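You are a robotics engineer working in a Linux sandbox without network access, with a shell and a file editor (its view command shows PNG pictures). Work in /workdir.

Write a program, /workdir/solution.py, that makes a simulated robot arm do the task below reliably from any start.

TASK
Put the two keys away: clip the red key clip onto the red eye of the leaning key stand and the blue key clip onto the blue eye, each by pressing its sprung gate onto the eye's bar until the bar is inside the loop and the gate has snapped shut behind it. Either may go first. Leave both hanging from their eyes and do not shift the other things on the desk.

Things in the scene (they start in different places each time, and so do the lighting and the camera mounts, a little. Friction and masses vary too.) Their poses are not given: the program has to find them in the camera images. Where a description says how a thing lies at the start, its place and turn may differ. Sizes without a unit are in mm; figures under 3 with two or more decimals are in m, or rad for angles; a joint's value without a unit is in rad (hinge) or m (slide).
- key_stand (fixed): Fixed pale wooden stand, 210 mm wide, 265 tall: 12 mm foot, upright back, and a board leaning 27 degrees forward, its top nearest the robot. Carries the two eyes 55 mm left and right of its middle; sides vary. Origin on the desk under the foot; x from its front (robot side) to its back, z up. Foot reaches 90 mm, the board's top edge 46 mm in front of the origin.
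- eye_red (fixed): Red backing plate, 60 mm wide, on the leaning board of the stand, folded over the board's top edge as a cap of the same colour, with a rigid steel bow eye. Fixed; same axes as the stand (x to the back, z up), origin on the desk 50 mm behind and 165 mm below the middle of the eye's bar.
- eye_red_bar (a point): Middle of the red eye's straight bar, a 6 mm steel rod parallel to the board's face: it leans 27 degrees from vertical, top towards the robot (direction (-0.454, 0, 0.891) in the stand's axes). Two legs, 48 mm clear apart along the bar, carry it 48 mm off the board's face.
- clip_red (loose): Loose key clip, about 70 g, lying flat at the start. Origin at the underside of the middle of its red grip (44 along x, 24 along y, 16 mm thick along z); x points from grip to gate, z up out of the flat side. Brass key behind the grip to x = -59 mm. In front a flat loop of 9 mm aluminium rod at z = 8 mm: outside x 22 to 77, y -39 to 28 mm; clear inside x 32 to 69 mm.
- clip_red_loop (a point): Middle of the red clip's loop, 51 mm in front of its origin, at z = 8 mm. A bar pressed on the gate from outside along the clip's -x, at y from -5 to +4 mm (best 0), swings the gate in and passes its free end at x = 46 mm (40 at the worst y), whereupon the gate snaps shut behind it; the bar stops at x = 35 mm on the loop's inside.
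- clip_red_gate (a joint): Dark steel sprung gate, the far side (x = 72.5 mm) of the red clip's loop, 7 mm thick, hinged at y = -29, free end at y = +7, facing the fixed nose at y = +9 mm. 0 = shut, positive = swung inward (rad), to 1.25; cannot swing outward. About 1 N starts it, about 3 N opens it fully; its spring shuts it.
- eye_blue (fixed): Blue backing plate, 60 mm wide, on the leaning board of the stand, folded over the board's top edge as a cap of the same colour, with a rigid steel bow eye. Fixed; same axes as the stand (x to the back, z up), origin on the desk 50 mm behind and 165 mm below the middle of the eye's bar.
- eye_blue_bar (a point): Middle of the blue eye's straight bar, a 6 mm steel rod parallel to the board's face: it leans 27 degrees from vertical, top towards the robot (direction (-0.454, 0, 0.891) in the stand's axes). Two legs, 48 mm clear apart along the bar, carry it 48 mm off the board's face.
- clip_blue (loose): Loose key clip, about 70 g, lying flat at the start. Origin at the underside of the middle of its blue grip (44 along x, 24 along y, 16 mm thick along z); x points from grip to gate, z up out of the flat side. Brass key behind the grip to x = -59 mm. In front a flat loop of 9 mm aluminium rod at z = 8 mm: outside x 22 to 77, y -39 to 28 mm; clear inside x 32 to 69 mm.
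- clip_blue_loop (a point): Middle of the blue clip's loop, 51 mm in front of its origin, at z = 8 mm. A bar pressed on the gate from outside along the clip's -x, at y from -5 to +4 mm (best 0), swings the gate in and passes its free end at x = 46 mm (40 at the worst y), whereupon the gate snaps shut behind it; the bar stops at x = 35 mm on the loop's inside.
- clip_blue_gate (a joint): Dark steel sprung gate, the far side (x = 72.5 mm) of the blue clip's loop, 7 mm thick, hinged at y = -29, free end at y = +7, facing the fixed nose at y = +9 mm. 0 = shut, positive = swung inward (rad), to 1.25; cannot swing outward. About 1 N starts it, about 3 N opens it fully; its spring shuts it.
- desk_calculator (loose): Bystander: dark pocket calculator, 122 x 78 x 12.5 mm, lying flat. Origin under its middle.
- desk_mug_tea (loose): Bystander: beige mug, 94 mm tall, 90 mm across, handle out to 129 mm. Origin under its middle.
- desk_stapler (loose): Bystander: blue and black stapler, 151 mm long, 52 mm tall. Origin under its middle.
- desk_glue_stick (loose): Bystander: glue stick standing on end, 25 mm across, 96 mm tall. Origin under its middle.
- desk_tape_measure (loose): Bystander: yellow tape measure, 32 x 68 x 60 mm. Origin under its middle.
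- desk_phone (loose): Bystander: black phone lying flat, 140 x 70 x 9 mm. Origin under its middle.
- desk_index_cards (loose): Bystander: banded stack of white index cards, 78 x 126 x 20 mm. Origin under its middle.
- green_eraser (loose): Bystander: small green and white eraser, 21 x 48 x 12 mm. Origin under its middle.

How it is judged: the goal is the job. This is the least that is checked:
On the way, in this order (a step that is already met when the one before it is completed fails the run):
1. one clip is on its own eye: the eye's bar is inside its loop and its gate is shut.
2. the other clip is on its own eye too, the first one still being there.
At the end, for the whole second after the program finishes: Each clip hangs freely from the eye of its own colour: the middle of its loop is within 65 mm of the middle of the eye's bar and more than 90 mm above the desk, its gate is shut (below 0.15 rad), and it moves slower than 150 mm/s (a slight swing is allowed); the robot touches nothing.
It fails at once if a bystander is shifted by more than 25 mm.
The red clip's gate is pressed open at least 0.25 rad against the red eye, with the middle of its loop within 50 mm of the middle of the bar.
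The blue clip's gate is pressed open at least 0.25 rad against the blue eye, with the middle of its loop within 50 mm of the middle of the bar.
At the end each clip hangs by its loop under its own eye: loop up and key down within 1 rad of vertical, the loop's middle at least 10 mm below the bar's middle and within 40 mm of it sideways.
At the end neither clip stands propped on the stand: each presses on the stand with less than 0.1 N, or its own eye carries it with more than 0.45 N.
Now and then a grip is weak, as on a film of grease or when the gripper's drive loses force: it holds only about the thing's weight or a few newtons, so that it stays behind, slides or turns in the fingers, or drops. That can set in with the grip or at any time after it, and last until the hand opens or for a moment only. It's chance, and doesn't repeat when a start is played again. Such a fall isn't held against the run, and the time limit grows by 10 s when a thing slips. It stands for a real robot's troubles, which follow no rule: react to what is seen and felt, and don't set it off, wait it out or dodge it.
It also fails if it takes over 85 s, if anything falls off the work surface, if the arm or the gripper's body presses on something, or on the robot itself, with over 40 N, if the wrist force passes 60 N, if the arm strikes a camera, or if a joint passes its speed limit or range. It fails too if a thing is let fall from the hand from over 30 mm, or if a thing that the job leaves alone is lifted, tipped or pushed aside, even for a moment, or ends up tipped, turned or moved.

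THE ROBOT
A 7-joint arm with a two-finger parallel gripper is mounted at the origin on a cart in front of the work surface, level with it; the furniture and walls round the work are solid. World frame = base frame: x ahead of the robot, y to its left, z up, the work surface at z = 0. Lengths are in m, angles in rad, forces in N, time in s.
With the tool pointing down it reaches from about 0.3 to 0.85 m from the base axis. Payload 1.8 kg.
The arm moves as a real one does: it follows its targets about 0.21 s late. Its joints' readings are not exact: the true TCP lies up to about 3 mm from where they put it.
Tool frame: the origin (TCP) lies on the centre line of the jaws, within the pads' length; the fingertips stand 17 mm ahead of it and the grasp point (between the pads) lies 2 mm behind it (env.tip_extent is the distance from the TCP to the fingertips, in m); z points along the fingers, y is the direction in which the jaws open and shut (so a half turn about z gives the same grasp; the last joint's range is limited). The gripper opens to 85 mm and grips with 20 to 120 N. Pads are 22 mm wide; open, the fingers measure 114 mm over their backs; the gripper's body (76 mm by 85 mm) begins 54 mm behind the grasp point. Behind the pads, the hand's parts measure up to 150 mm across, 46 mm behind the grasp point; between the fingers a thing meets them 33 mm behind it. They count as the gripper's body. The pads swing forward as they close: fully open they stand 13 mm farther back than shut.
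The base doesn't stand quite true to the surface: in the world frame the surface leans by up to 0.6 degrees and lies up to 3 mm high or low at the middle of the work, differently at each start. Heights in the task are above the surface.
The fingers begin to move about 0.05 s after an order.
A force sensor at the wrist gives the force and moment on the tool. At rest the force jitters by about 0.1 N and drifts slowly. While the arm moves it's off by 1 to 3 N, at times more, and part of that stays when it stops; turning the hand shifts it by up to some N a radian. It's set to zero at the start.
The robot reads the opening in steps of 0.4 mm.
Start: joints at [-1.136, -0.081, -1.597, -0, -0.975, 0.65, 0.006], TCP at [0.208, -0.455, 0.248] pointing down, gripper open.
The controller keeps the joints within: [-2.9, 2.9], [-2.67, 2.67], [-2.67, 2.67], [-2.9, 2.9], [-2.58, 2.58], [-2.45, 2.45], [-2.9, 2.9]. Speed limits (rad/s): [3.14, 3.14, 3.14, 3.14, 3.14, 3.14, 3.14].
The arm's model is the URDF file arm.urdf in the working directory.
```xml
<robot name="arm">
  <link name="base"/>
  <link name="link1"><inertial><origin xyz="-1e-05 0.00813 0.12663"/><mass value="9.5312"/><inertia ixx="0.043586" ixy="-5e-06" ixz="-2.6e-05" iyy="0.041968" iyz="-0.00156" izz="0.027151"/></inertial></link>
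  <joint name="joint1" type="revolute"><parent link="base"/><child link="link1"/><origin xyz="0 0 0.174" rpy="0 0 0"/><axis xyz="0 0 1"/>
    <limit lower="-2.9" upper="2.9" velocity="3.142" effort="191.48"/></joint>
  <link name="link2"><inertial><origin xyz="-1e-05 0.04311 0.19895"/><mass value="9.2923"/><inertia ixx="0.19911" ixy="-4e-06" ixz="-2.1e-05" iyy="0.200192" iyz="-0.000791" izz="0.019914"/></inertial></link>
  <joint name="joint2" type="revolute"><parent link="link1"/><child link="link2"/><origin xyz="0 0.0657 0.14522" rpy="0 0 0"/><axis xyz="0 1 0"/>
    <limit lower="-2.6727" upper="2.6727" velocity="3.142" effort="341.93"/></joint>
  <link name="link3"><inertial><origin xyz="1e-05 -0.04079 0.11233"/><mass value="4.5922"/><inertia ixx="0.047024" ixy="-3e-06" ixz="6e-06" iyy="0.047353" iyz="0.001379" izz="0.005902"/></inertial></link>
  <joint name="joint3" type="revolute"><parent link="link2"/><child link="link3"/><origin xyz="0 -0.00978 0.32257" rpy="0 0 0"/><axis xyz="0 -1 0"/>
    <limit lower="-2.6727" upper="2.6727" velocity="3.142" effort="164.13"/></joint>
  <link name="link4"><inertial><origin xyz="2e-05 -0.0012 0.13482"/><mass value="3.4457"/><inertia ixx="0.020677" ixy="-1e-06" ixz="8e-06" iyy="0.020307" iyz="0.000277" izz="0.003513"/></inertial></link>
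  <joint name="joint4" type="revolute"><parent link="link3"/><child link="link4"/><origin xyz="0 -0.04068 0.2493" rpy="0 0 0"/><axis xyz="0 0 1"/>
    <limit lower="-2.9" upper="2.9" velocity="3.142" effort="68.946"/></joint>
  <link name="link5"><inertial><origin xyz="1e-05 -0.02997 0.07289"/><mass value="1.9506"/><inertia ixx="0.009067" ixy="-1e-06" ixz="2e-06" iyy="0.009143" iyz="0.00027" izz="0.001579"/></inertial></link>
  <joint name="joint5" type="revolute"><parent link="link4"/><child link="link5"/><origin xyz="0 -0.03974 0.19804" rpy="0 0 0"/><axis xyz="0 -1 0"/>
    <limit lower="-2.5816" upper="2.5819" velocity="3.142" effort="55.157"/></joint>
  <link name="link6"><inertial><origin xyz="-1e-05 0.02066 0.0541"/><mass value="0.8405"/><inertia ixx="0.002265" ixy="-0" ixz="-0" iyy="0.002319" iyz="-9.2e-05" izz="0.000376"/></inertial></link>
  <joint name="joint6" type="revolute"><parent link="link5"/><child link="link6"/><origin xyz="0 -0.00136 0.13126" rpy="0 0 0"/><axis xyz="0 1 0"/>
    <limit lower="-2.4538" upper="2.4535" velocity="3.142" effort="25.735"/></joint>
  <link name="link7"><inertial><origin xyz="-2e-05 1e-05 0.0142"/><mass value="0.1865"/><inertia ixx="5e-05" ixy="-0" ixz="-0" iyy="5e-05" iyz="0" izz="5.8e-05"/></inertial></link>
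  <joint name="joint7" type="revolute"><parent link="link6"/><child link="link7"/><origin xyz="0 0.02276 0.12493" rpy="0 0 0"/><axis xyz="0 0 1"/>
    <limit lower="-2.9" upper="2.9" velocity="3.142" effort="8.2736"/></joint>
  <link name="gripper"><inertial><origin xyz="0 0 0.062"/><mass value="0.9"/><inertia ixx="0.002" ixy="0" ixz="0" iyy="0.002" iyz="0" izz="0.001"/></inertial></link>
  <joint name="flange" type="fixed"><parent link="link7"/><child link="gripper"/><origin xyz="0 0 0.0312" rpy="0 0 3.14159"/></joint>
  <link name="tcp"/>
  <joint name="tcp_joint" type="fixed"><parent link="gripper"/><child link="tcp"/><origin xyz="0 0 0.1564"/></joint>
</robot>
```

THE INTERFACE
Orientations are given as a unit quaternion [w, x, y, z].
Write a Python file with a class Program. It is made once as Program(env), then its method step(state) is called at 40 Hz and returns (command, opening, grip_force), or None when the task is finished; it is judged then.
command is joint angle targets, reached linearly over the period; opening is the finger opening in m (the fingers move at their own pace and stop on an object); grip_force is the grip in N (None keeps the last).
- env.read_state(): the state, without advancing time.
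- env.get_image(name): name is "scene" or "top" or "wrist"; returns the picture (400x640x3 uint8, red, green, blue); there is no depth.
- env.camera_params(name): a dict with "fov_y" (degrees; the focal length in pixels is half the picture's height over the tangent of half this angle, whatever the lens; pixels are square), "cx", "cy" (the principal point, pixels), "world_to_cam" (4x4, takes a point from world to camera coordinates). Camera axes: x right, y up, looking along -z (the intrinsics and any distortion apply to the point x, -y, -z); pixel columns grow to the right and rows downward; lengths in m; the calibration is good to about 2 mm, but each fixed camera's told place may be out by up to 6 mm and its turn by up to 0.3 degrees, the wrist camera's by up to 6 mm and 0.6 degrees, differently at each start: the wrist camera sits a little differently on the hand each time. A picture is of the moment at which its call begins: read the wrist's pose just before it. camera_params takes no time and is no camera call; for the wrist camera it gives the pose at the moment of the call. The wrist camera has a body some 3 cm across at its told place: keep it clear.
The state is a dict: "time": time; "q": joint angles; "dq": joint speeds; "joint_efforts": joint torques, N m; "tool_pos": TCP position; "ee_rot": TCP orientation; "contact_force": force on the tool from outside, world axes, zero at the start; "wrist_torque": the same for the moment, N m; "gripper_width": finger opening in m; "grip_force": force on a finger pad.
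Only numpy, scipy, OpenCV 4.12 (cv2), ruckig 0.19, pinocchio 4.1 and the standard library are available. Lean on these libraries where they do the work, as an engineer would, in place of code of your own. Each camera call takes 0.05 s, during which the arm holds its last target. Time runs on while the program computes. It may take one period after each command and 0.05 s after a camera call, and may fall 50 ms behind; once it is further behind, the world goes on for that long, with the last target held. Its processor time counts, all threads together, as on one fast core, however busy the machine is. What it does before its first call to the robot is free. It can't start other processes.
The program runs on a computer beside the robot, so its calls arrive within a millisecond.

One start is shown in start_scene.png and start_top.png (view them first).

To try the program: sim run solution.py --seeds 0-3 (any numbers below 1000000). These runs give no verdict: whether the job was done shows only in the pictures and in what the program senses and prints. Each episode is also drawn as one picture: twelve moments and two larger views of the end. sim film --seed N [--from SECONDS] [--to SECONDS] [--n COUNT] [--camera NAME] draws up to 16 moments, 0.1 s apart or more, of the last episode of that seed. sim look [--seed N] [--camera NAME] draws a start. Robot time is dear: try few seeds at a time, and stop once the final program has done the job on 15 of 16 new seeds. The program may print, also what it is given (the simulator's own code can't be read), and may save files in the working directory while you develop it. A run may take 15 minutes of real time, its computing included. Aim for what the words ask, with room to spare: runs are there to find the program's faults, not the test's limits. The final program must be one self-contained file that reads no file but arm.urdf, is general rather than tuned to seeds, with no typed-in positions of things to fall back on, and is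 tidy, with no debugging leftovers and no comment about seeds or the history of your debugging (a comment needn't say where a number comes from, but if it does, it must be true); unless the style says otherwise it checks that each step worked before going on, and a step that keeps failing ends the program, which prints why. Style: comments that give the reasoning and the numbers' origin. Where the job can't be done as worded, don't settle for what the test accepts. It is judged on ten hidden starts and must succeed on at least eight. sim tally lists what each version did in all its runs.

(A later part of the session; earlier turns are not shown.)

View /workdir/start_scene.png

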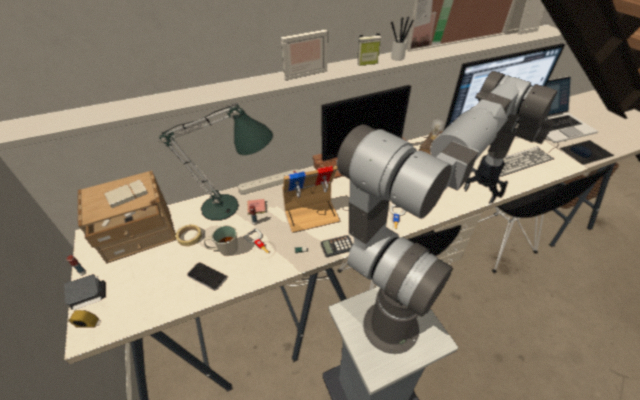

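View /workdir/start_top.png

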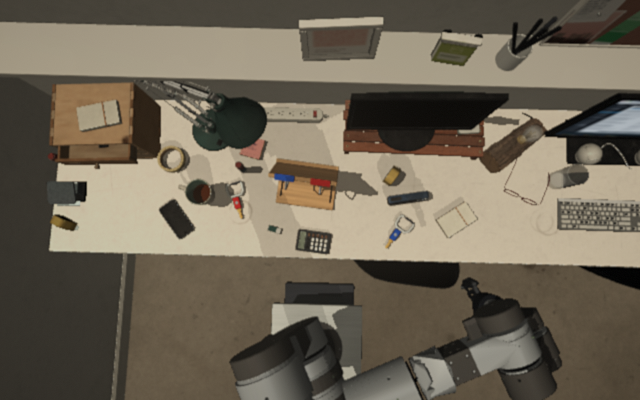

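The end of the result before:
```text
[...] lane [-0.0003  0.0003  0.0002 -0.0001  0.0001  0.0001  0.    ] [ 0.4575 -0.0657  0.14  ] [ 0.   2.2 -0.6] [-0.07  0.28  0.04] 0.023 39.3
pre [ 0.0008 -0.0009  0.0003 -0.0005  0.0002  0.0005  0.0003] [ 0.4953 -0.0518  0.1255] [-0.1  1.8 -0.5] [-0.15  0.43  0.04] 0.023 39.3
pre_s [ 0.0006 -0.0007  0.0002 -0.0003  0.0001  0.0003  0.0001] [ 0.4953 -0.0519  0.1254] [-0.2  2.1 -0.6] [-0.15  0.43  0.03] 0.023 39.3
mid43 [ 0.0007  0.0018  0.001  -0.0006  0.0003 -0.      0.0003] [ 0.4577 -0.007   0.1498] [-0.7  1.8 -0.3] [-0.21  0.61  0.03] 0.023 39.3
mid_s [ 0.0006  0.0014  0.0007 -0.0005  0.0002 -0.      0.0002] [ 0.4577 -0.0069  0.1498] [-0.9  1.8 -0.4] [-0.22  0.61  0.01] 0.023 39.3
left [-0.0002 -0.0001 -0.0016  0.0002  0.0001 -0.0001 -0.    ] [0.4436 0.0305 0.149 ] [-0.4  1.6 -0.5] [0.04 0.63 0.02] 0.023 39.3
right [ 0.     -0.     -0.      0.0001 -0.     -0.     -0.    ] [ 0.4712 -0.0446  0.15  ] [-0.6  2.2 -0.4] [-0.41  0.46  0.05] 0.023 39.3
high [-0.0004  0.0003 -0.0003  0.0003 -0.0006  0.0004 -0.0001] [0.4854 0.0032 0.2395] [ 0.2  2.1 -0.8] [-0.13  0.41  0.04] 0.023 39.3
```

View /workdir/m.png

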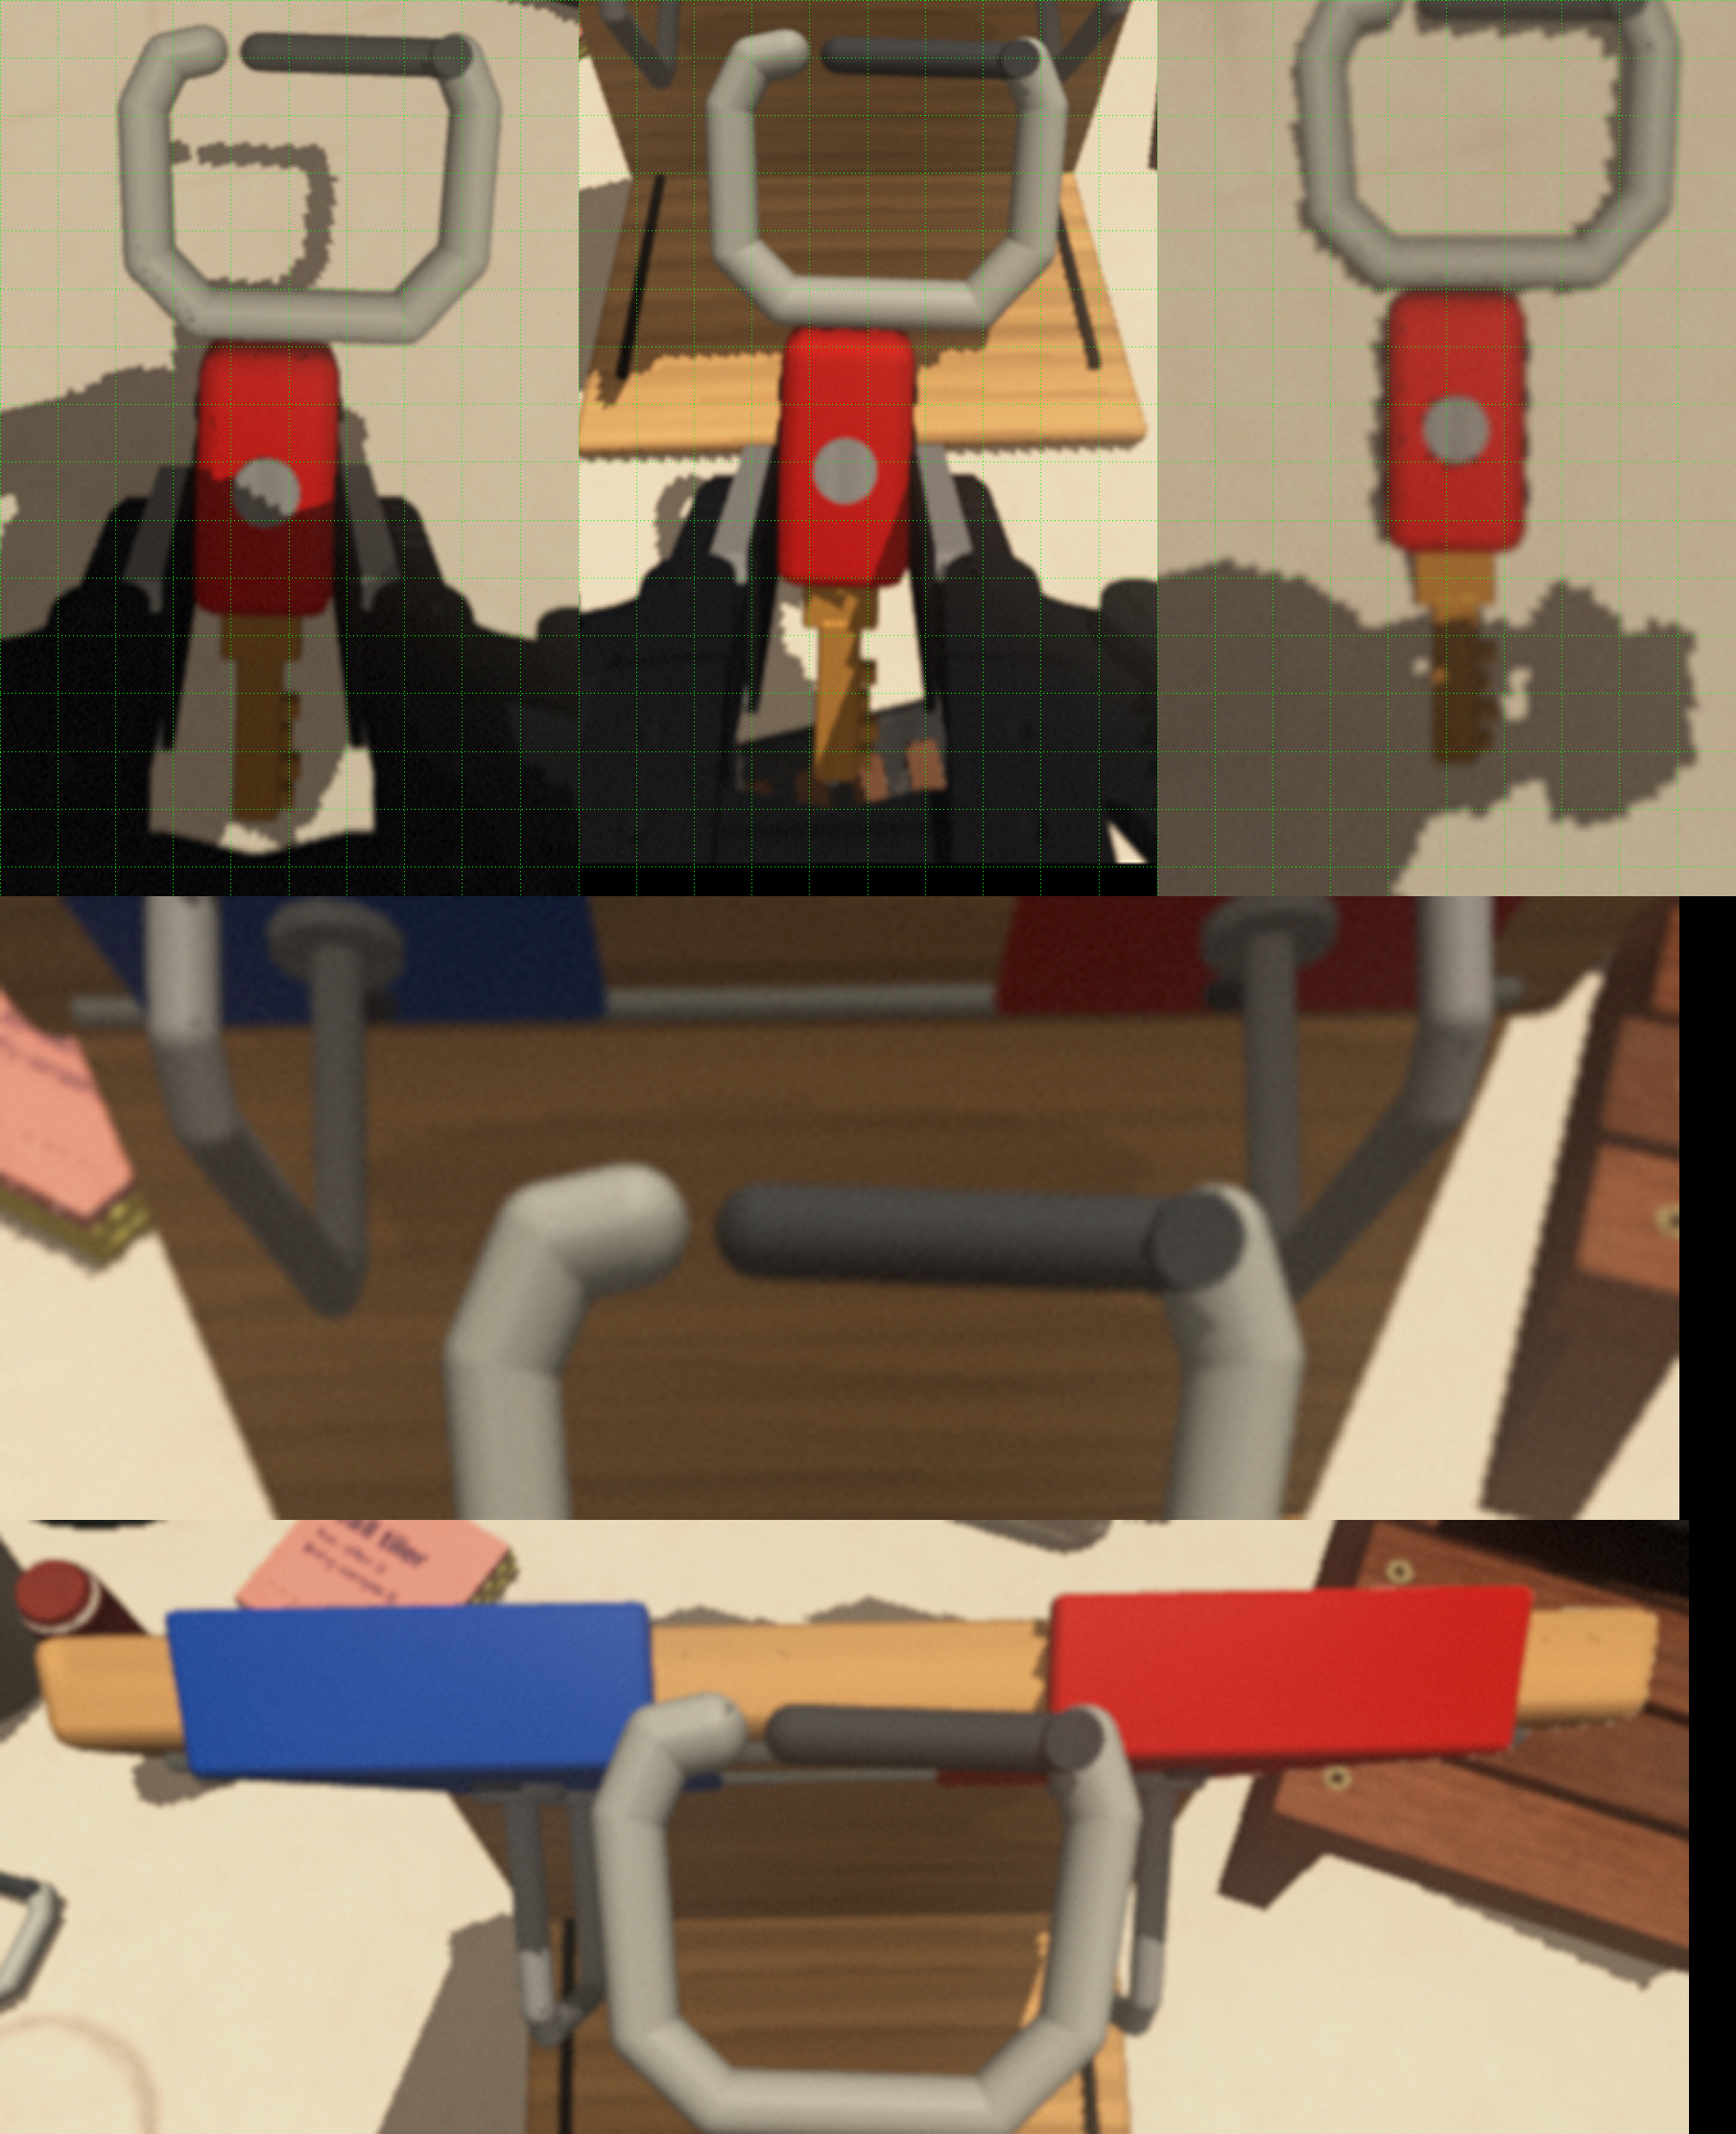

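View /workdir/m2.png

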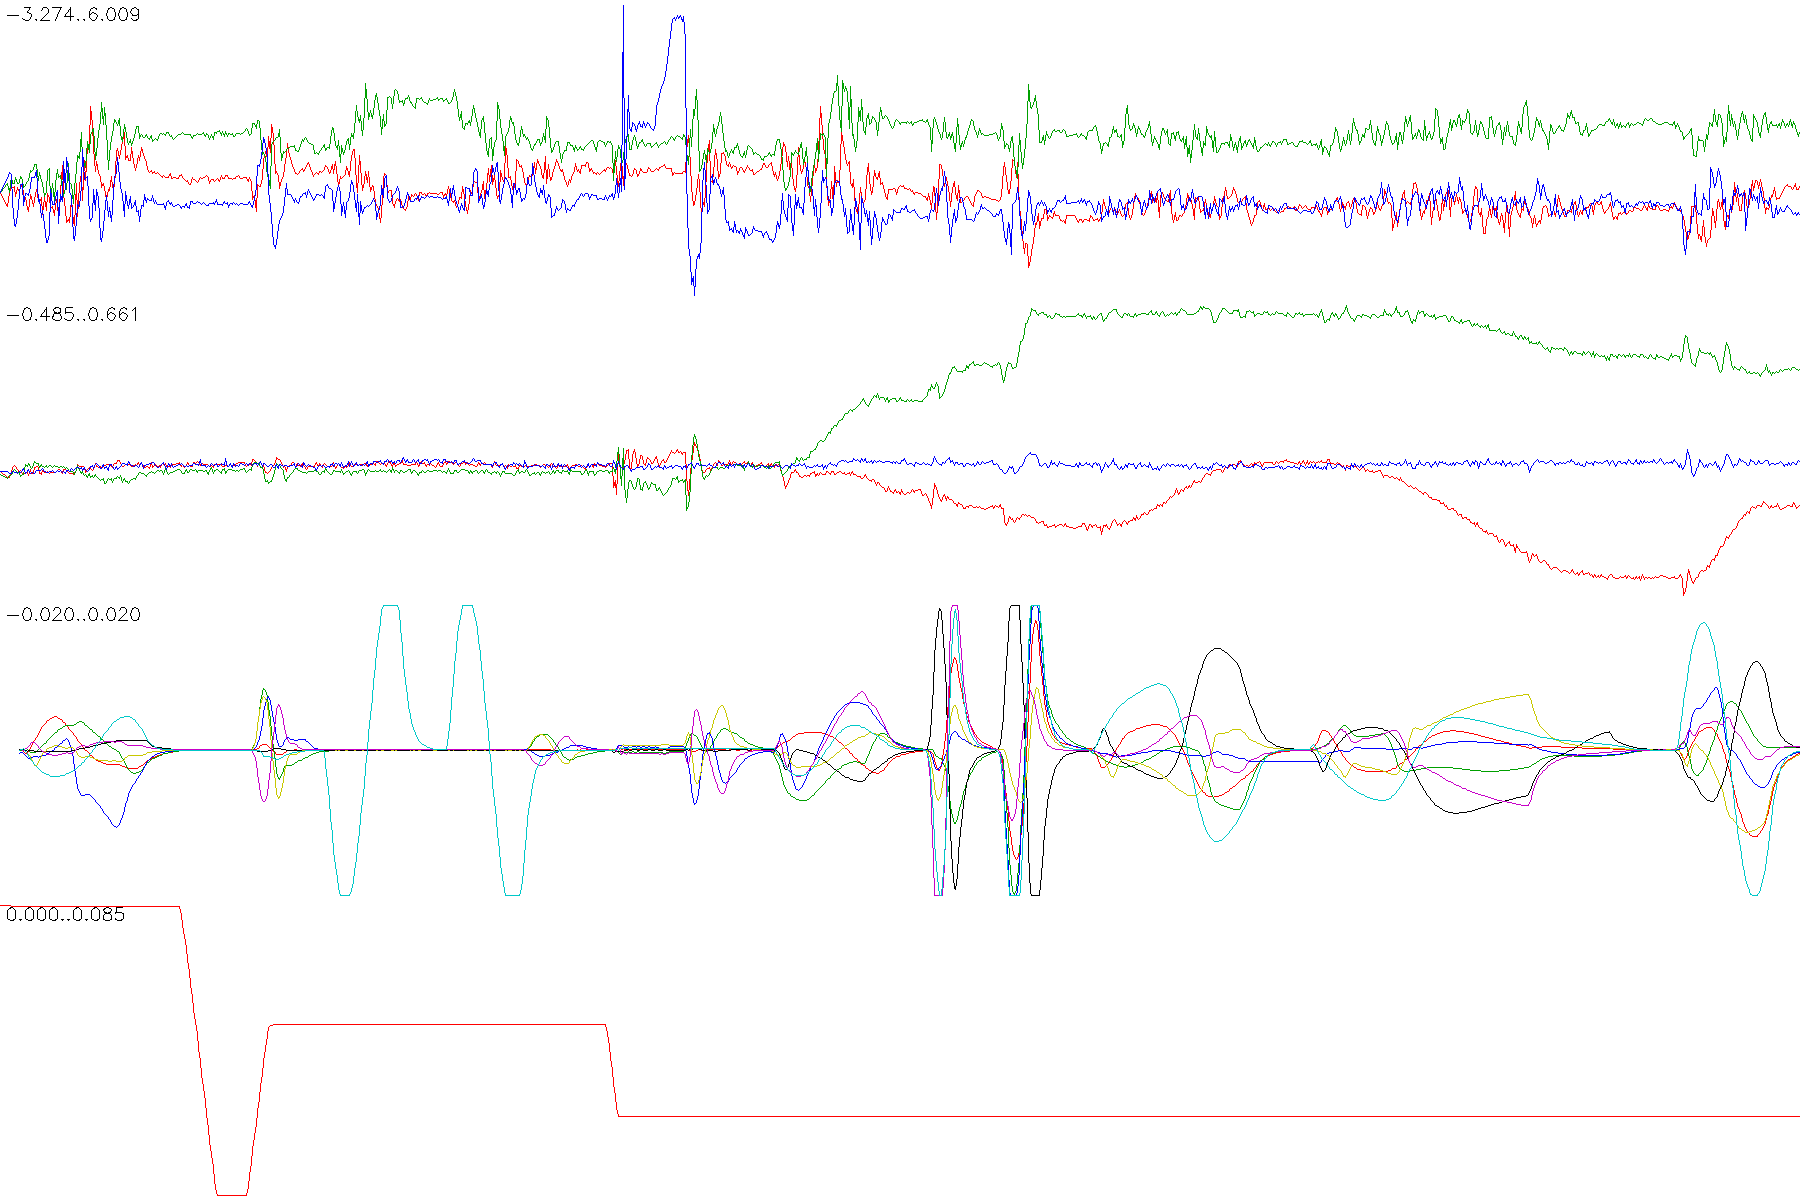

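```bash
cd /workdir; cat > dev/a5.py <<'E'
import pickle,numpy as np
from scipy.optimize import least_squares
from scipy.signal import lfilter
np.set_printoptions(precision=4,suppress=True,linewidth=170)
S,L=pickle.load(open('d/p1.pkl','rb'))
t=L[:,0]; print(np.unique(np.diff(t).round(3),return_counts=True))
T=np.arange(0,t[-1],.005)
for j in range(7):
    u=np.interp(T,t,L[:,1+j]); 
    def r(p):
        y=np.interp(T-p[0],T,u)-u[0]
        for tau in p[1:]:
            a=np.exp(-.005/abs(tau)); y=lfilter([1-a],[1,-a],y)
        return (np.interp(t,T,y)+u[0]-L[:,8+j])[t>1]
    o=least_squares(r,[.05,.12,.03]); print(j,o.x,np.abs(o.fun).max(),o.fun.std())
D=pickle.load(open('d/p0.pkl','rb'))
def ray(n,u,v):
    p=D[n][0]; f=200/np.tan(np.radians(p['fov_y'])/2); C=np.linalg.inv(p['world_to_cam']); r=C[:3,:3]@[(u-p['cx'])/f,-(v-p['cy'])/f,-1]; return C[:3,3],r/np.linalg.norm(r)
R=[ray('top',236,122),ray('scene',893-640,1338-1200)]
A=sum(np.eye(3)-np.outer(r,r) for o,r in R); b=sum((np.eye(3)-np.outer(r,r))@o for o,r in R); print(np.linalg.solve(A,b))
E
python3 dev/a5.py
```

```text
(array([0.025, 0.075, 0.125]), array([1087,   10,    3]))
0 [0.0614 0.0931 0.0529] 0.00534702018312444 0.0012501925699692589
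1 [0.0974 0.0901 0.0183] 0.007755850528799235 0.0022053055609393417
2 [0.1026 0.105  0.0001] 0.010380751081828565 0.002096869964483573
3 [0.0788 0.1309 0.0003] 0.004936127253745148 0.0012304981731593415
4 [ 0.0862  0.1352 -0.0003] 0.005891830975264245 0.0019540616879184995
5 [0.085  0.1241 0.0007] 0.00686314222559789 0.0017725894289615989
6 [0.0414 0.1042 0.0601] 0.0019977498971062158 0.00042022505041881835
[0.6865 0.2176 0.3864]
```

```bash
cd /workdir; cat > dev/vis.py <<'E'
import cv2, numpy as np, pinocchio as pin
MM=1e-3
def rot(axis,a):
    v=np.zeros(3); v['xyz'.index(axis)]=a; return pin.exp3(v)
def pose(R=np.eye(3),p=(0,0,0)):
    M=np.eye(4); M[:3,:3]=R; M[:3,3]=p; return M
def apply(M,P): return np.asarray(P)@M[:3,:3].T+M[:3,3]
inv=np.linalg.inv
def unit(v): return v/np.linalg.norm(v,axis=-1,keepdims=True)
class View:
    def __init__(self,image,params):
        self.to_cam=np.diag([1.,-1,-1,1])@np.asarray(params['world_to_cam'])
        self.centre=inv(self.to_cam)[:3,3]
        self.size=np.array(image.shape[1::-1])
        self.focal=image.shape[0]/2/np.tan(np.radians(params['fov_y'])/2)
        self.principal=np.array([params['cx'],params['cy']])
        r,g,b=cv2.split(np.log(cv2.GaussianBlur(image.astype(np.float32),(0,0),.7)+12))
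        self.tint={'red':r-2*g+b,'blue':b-r}
        self.features=cv2.merge([(r+g+b)/3,1.5*(r-b),r-2*g+b])
    def project(self,P):
        c=apply(self.to_cam,P); return self.principal+self.focal*c[...,:2]/np.maximum(c[...,2:],.01)
    def depth(self,P): return apply(self.to_cam,P)[...,2]
def sample(img,uv):
    uv=uv.astype(np.float32); sh=uv.shape[:-1]; uv=uv.reshape(sh[0],-1,2)
    return cv2.remap(img,uv[...,0],uv[...,1],cv2.INTER_LINEAR,borderMode=cv2.BORDER_REPLICATE).reshape(sh+img.shape[2:])
class Model:
    def __init__(self): self.rows=[]
    def add(self,a,b,radius=0,name='',tint=None,faces=None,step=3,trim=2):
        a,b=np.array(a,float),np.array(b,float); L=np.linalg.norm(b-a); t=(b-a)/L
        for s in np.linspace(trim,L-trim,max(2,round((L-2*trim)/step)+1)): self.rows.append(((a+s*t)*MM,t,radius*MM,name))
    def done(self):
        self.p,self.t,self.r,self.name=map(np.array,zip(*self.rows)); return self
def measure(view,model,M,reach):
    P=apply(M,model.p); uv=view.project(P); t=view.project(P+MM*model.t@M[:3,:3].T)-uv; t=unit(t); n=t[:,::-1]*[1,-1]
    half=view.focal*model.r/view.depth(P)*np.sqrt(1+(((uv-view.principal)*n).sum(1)/view.focal)**2)
    off=np.arange(-reach,reach+.1,.5); g=[]
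    for side in(-1,1):
        o=np.r_[off[0]-1,off[0]-.5,off,off[-1]+.5,off[-1]+1]
        X=uv[:,None,None]+(o[None]+side*half[:,None])[...,None,None]*n[:,None,None]+np.array([-2.5,0,2.5])[:,None]*t[:,None,None]
        f=sample(view.features,X).mean(2); g.append(np.linalg.norm(f[:,4:]-f[:,:-4],axis=2))
    sc=np.sqrt(g[0]*g[1]); k=(sc*np.exp(-.5*(off/reach)**2)).argmax(1); i=np.arange(len(k)); kk=np.clip(k,1,len(off)-2)
    for _ in range(3): kk=np.clip(kk+(sc[i,kk+1]>sc[i,kk])-(sc[i,kk-1]>sc[i,kk]).astype(int),1,len(off)-2)
    a,b,c=sc[i,kk-1],sc[i,kk],sc[i,kk+1]
    e=off[kk]+.25*np.clip((a-c)/np.minimum(a-2*b+c,-1e-6),-2,2)
    ok=(b>.06)&(uv>half[:,None]+3).all(1)&(uv<view.size-half[:,None]-4).all(1)
    return uv+e[:,None]*n,n,ok,b
E
cat > dev/cal_clip.py <<'E'
import sys; sys.path.insert(0,'dev')
from vis import *; import pickle
from scipy.optimize import least_squares
from scipy.spatial.transform import Rotation as Rot
np.set_printoptions(precision=2,suppress=True,linewidth=170)
S,L=pickle.load(open('d/p1.pkl','rb')); D={s['tag']:s for s in S}
def hand(s): return pose(Rot.from_quat(s['st']['ee_rot'],scalar_first=True).as_matrix(),s['st']['tool_pos'])
V0=np.array([(73,13.3),(71,19),(62.5,23.5),(36,21.7),(27,12),(27,-23.5),(36.5,-33),(63,-34.5),(72.5,-30)]); g0=np.r_[V0.ravel(),11.5,21.5,15]
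def model(g):
    m=Model(); V=g[:18].reshape(-1,2); 
    for k in range(8):
        n=max(2,round(np.linalg.norm(V0[k]-V0[k+1])/3)); a,b=np.r_[V[k],8],np.r_[V[k+1],8]
        for s in np.linspace(.25 if n<5 else .1,.75 if n<5 else .9,n): m.rows.append(((a+s*(b-a))*MM,unit(b-a),4.5*MM,'rod'))
    m.add((72.5,2,8),(72.5,-23,8),3.5,'gate')
    w,l,z=g[18:]
    for s in(-1,1): m.add((-17,s*w,z),(17,s*w,z),0,'grip')
    m.add((-l,-8,z),(-l,8,z),0,'grip')
    return m.done()
tags=['lift','mid43','lane','pre','red02','red06','red06r','red12']; views=[View(D[t]['I'],D[t]['p']) for t in tags]
M0=[hand(D[t])@pose(np.diag([1.,-1,-1]),(.007,-.004,.018)) for t in tags[:4]]+[pose(rot('z',-.2),(.502,-.359,0))]*4
def Ms(x): return [M@pose(pin.exp3(v[3:]*.01),v[:3]*MM) for M,v in zip(M0,x[21:].reshape(-1,6))]
x=np.r_[g0,np.zeros(6*len(tags))]
for it,reach in enumerate((14,10,6,4,3,3,3)):
    m=model(x[:21]); obs=[measure(v,m,M,reach) for v,M in zip(views,Ms(x))]
    def res(x):
        m=model(x[:21]); r=[(((v.project(apply(M,m.p))-o[0])*o[1]).sum(1))[o[2]] for v,M,o in zip(views,Ms(x),obs)]
        return np.r_[np.concatenate(r),(x[:21]-g0)*(30 if it<3 else 1),x[21:]*.05,(x[8]-27)*20,(x[10]-27)*20,(x[5]-23.5)*20,(x[15]+34.5)*20]
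    o=least_squares(res,x,loss='cauchy',f_scale=reach/4,max_nfev=15); x=o.x; print(np.median(abs(o.fun)))
print(x[:18].reshape(-1,2),x[18:21])
out=[]
for t,v,M,o in zip(tags,views,Ms(x),obs):
    H=inv(hand(D[t]))@M; print(t,M[:3,3]*1e3,np.degrees(pin.log3(M[:3,:3])),H[:3,3]*1e3,np.degrees(pin.log3(np.diag([1,-1,-1])@H[:3,:3])))
    J=cv2.resize(D[t]['I'][20:340,200:500,::-1],None,fx=1.5,fy=1.5)
    for u,k in zip(v.project(apply(M,m.p)),o[2]): cv2.circle(J,tuple(((u-[200,20]+.5)*1.5).astype(int)),1,(0,255,0) if k else (255,0,255),-1)
    out.append(J)
cv2.imwrite('m.png',np.vstack([np.hstack(out[:4]),np.hstack(out[4:])]))
E
python3 dev/cal_clip.py
cat > dev/cal_stand.py <<'E'
import sys; sys.path.insert(0,'dev')
from vis import *; import pickle
S,L=pickle.load(open('d/p1.pkl','rb')); D={s['tag']:s for s in S}
out=[]
for t in('high','mid43','left','right','pre'):
    J=cv2.resize(D[t]['I'][:200,:,::-1],None,fx=2.5,fy=2.5,interpolation=cv2.INTER_CUBIC); J=(255*(J/255.)**.6).astype('u1'); out.append(J[:400])
cv2.imwrite('m2.png',np.vstack(out))
E
python3 dev/cal_stand.py
```

View /workdir/m.png

View /workdir/m2.png

```text
0.2584398038127775
0.26929131867101763
0.2590313356742941
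0.16978659068409074
0.15722561832399046
0.1526688574509628
0.15854145152354512
[[ 72.55  13.21]
 [ 70.85  19.31]
 [ 62.25  23.49]
 [ 36.02  21.45]
 [ 26.98  11.97]
 [ 27.01 -22.95]
 [ 38.08 -33.06]
 [ 64.22 -34.5 ]
 [ 72.67 -30.79]] [11.48 19.92 16.01]
lift [ 503.94 -355.51  117.09] [  0.23   0.43 -13.34] [ 8.53 -4.07 22.32] [ 0.16  0.41 -1.87]
mid43 [476.35   4.17 139.51] [  8.46 -41.45  17.17] [ 8.64 -4.15 22.02] [ 0.47  0.79 -1.99]
lane [469.9  -56.79 121.38] [  3.37 -16.24  17.66] [ 8.56 -4.15 22.12] [ 0.24  0.67 -2.  ]
pre [510.57 -42.05 109.71] [  4.7  -25.94  17.62] [ 8.59 -3.99 22.11] [-0.22  0.69 -1.84]
red02 [ 502.69 -360.55   -0.12] [ -0.34   0.48 -11.48] [ 7.93  0.9  22.32] [-0.37  0.45 -0.02]
red06 [ 502.28 -360.3    -0.24] [ -0.11   0.38 -11.47] [ 6.79  0.44 61.28] [-0.1   0.46 -0.02]
red06r [ 498.99 -359.02    1.9 ] [  5.39   1.47 -11.  ] [ 2.06  3.55 58.15] [  5.76  -0.77 -56.78]
red12 [ 502.21 -359.86   -1.19] [  0.11  -3.6  -11.86] [ 17.92   1.28 121.26] [ 0.47 -3.56 -0.39]
```

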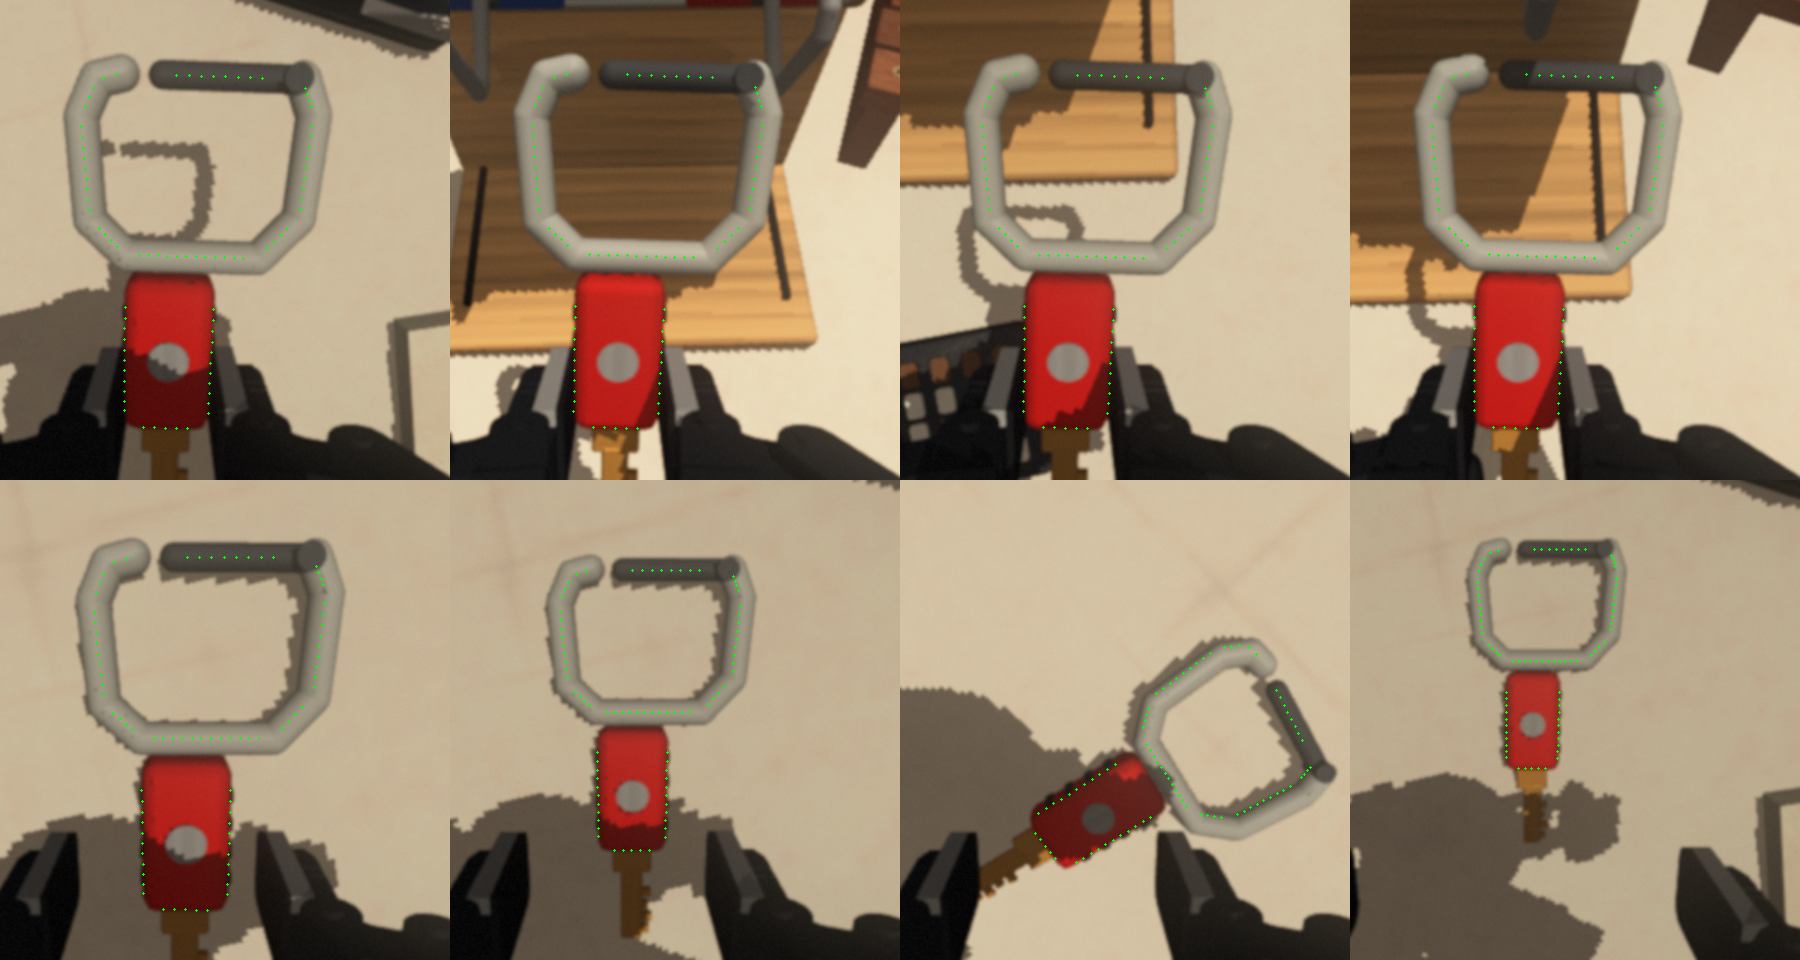

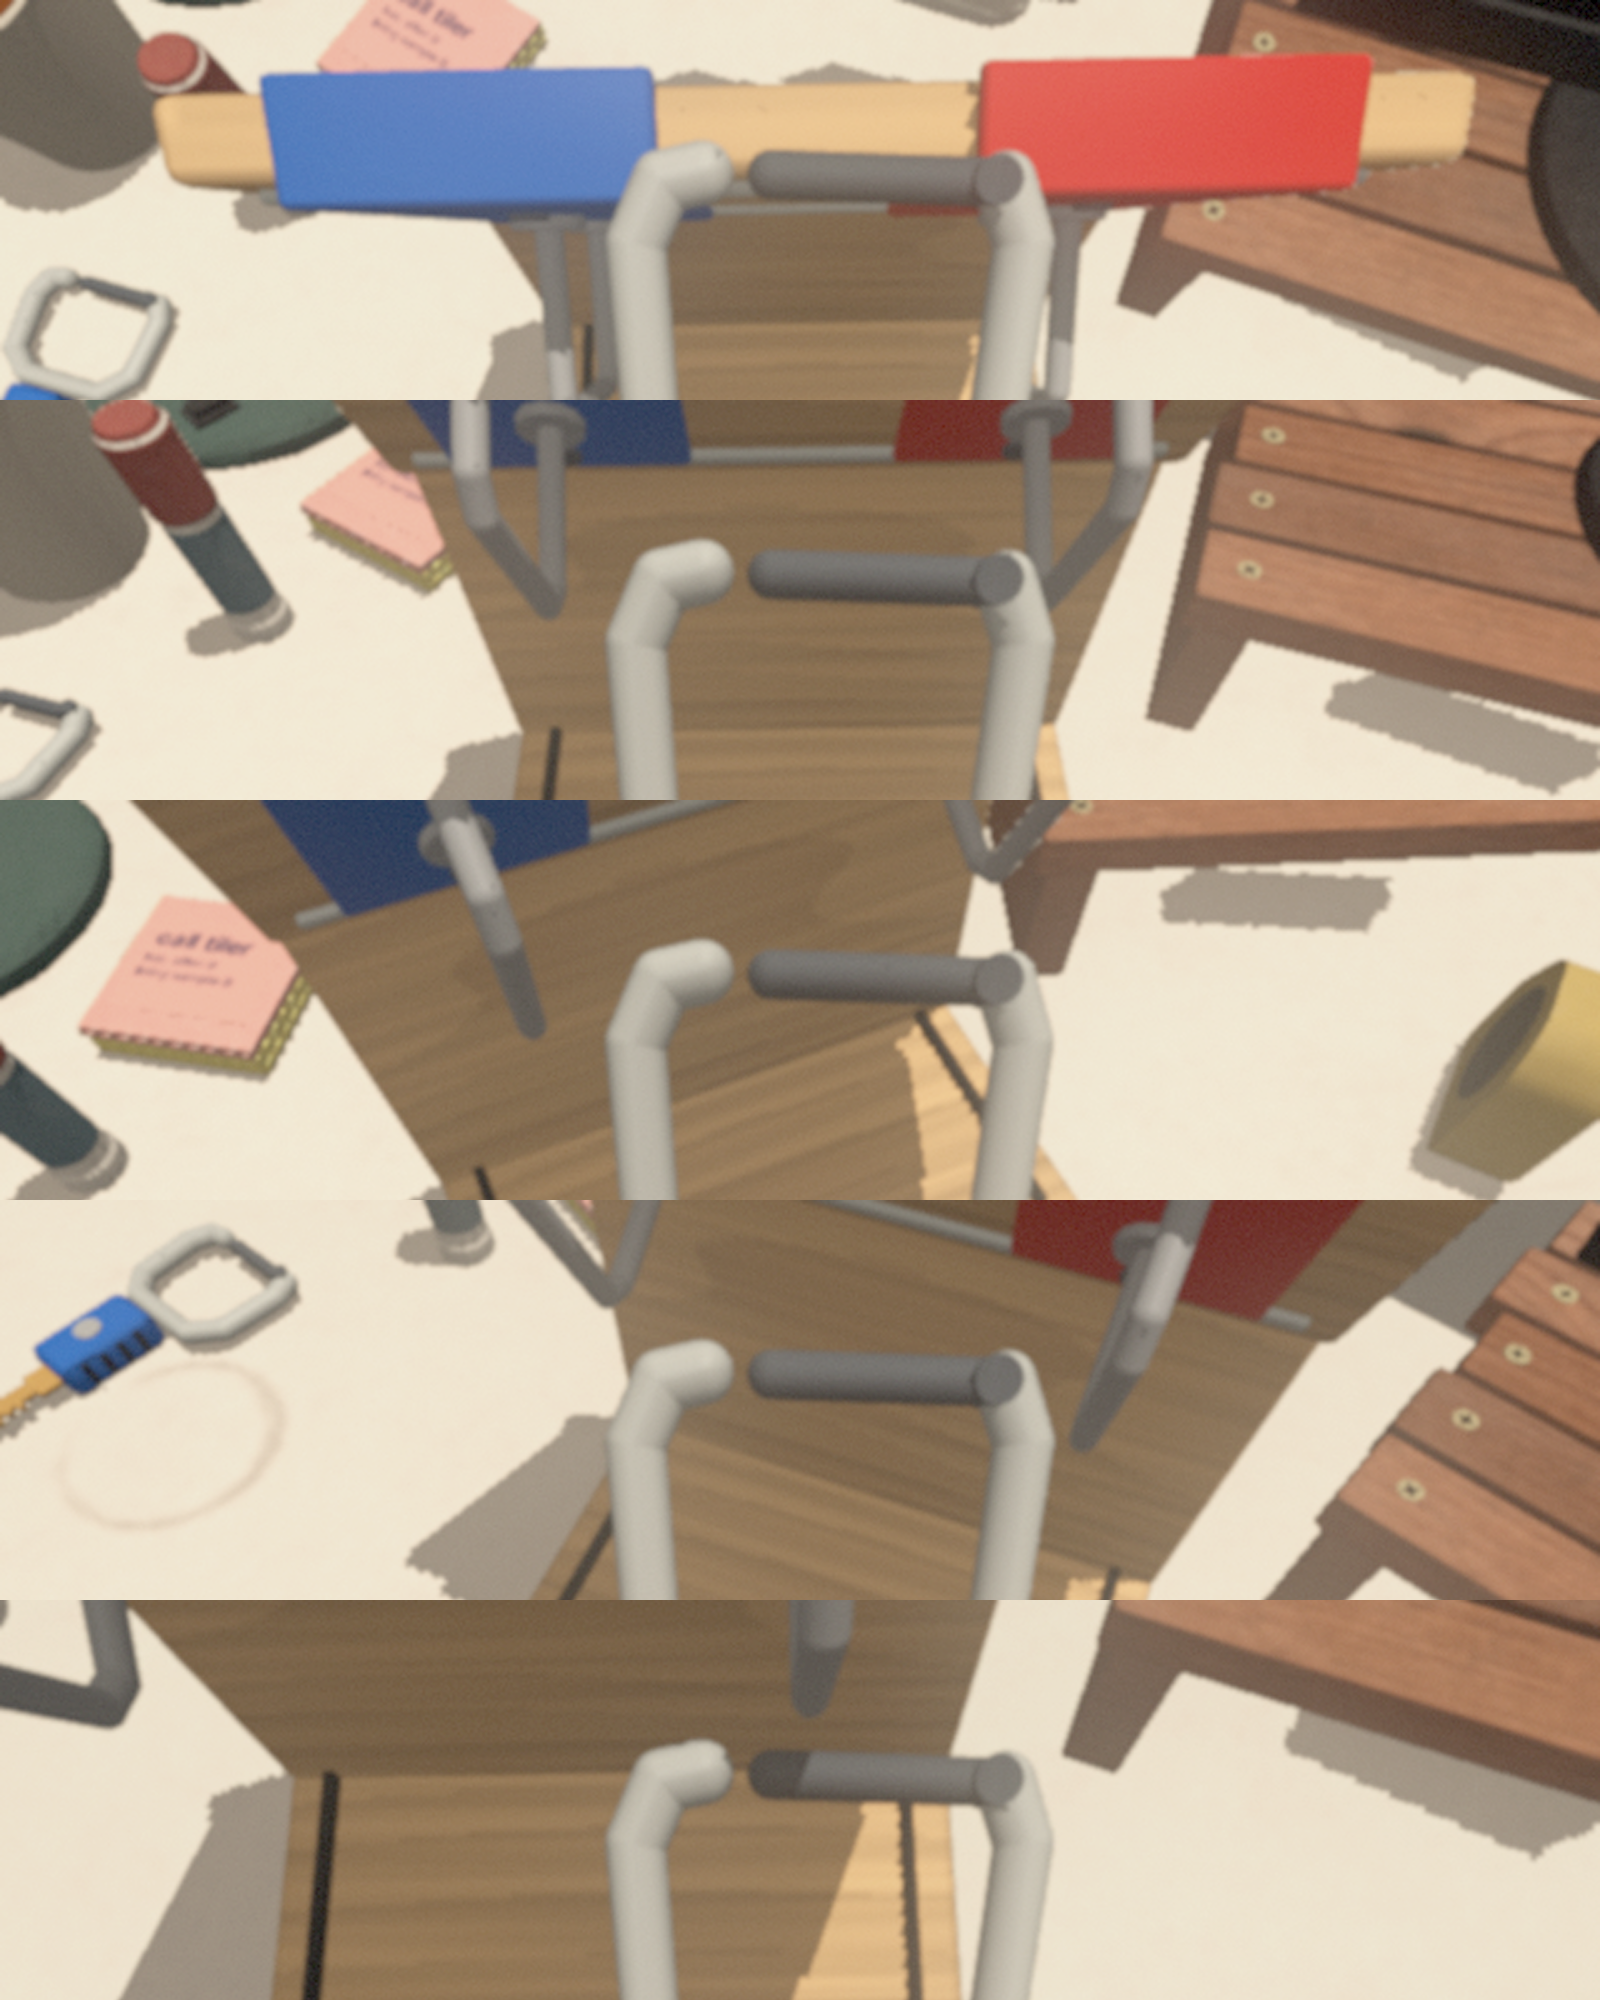

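```bash
cd /workdir; cat > dev/cal_stand.py <<'E'
import sys; sys.path.insert(0,'dev')
from vis import *; import pickle
from scipy.optimize import least_squares
from scipy.spatial.transform import Rotation as Rot
np.set_printoptions(precision=1,suppress=True,linewidth=170)
S,L=pickle.load(open('d/p1.pkl','rb')); D={s['tag']:s for s in S}
def hand(s): return pose(Rot.from_quat(s['st']['ee_rot'],scalar_first=True).as_matrix(),s['st']['tool_pos'])
tags=['high','mid43','left','right','pre']; V=[View(D[t]['I'],D[t]['p']) for t in tags]
B=pose(rot('y',-np.radians(27)),(-.05,0,.165))
pts={'capb':(66,85),'capf':(46,85),'V':(0,-27),'ch1':(0,17),'ch2':(10,27),'pb':(46,-50),'root':(44,-27),'bf':(0,-170),'rootu':(44,27)}
O=[(0,'capb',85,263,76),(0,'capb',25,652,68),(0,'capb',-25,982,62),(0,'capb',-85,1372,54),(0,'capf',85,280,207),(0,'capf',-85,1355,185),
(0,'ch2',55,560,352),(0,'ch2',-55,1060,343),(0,'rootu',55,549,217),(0,'rootu',-55,1068,207),(0,'pb',25,713,217),(0,'pb',-25,889,215),(0,'bf',-105,978,318),
(1,'V',55,549,605),(1,'ch1',55,485,515),(1,'ch2',55,470,465),(1,'ch1',-55,1126,505),(1,'ch2',-55,1133,458),(1,'pb',25,691,463),(1,'pb',-25,895,460),(1,'root',55,550,425),(1,'root',-55,1037,420),(1,'bf',105,522,730),(1,'bf',-105,1055,722),
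(2,'V',55,532,1025),(2,'V',-55,990,868),(2,'pb',85,348,917),(2,'pb',25,589,846),(2,'ch1',55,503,940),(2,'ch2',55,482,885),(2,'bf',105,440,1184),(2,'bf',-105,945,1003),
(3,'V',55,608,1294),(3,'V',-55,1083,1439),(3,'pb',-25,1012,1254),(3,'pb',-85,1258,1320),(3,'ch1',-55,1132,1358),(3,'ch2',-55,1153,1308),
(4,'V',55,112,1708),(4,'V',-55,809,1700),(4,'bf',105,290,1775),(4,'bf',-105,948,1768)]
K=list(pts)
def res(x):
    M=pose(rot('z',x[3])@pin.exp3(np.r_[x[4:6],0]*.01),x[:3]*MM)@B; P=dict(zip(K,x[12:].reshape(-1,2))); r=[]
    for v,k,y,a,b in O:
        H=hand(D[tags[v]]); E=H@pose(pin.exp3(x[9:12]*.01),x[6:9]*MM)@inv(H)
        r+=list(V[v].project(apply(E@M,np.array([P[k][0],y,P[k][1]])*MM))-((np.array([a,b-400*v])+.5)/2.5-.5))
    return np.r_[r,x[4:6],x[6:9]*.2,x[9:12],(P['V']-[0,-27])*10,P['ch1'][0]*10]
o=least_squares(res,np.r_[610,50,0,.345,np.zeros(8),np.array(list(pts.values())).ravel()],loss='soft_l1')
print(o.x[:12],np.degrees(o.x[3]));print(o.fun)
for k,p in zip(K,o.x[12:].reshape(-1,2)): print(k,p,apply(B,np.array([p[0],0,p[1]])*MM)*1e3)
E
python3 dev/cal_stand.py
```

```text
[598.8  40.8  -0.9   0.4   1.    0.6   4.2  -3.4   1.5   0.    1.1  -0.6] 20.937082653392153
[-1.1 -0.1  1.4  0.1  0.  -0.1 -0.5  0.1 -0.1  0.1 -0.1 -0.1  3.7  5.3 -4.7  4.5 -0.3  0.2 -0.2 -0.2 -0.1 -0.6 -1.8 -1.2 20.7 -3.6  2.3 -0.7  0.9 -0.9  8.6 -1.7  5.3
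 -0.1 -0.6 -1.8  2.6 -0.3  1.9 -0.   3.9  0.   1.1 -0.  -0.3  0.7  1.9  0.4 -1.2  0.1  0.5  0.7 -4.2  1.3  0.7 -1.2 -0.6  0.2 -1.3  0.6 -1.7  1.4 -0.6  0.3 -0.6 -0.2
 -0.5 -0.2 -2.9  0.5  0.6  2.5 -1.   1.7 -1.8 -0.4  0.3  0.4  1.3 -1.2  0.1  0.4 -0.6 -1.6  1.   0.6  0.8 -0.7  0.3  0.   1.1 -0.6 -0.1 -0.   0.1]
capb [63.5 71.9] [-26.    0.  257.9]
capf [44.5 73.1] [-43.5   0.  250.4]
V [ -0. -27.] [-37.8   0.  140.9]
ch1 [ 0.  19.5] [-58.8   0.  182.4]
ch2 [10.1 16.6] [-48.5   0.  184.4]
pb [ 42.3 -51.5] [ 11.    0.  138.3]
root [ 43.2 -35.1] [  4.5   0.  153.3]
bf [   0.6 -179.7] [32.1  0.   5.1]
rootu [42.4 23.1] [-22.7   0.  204.8]
```

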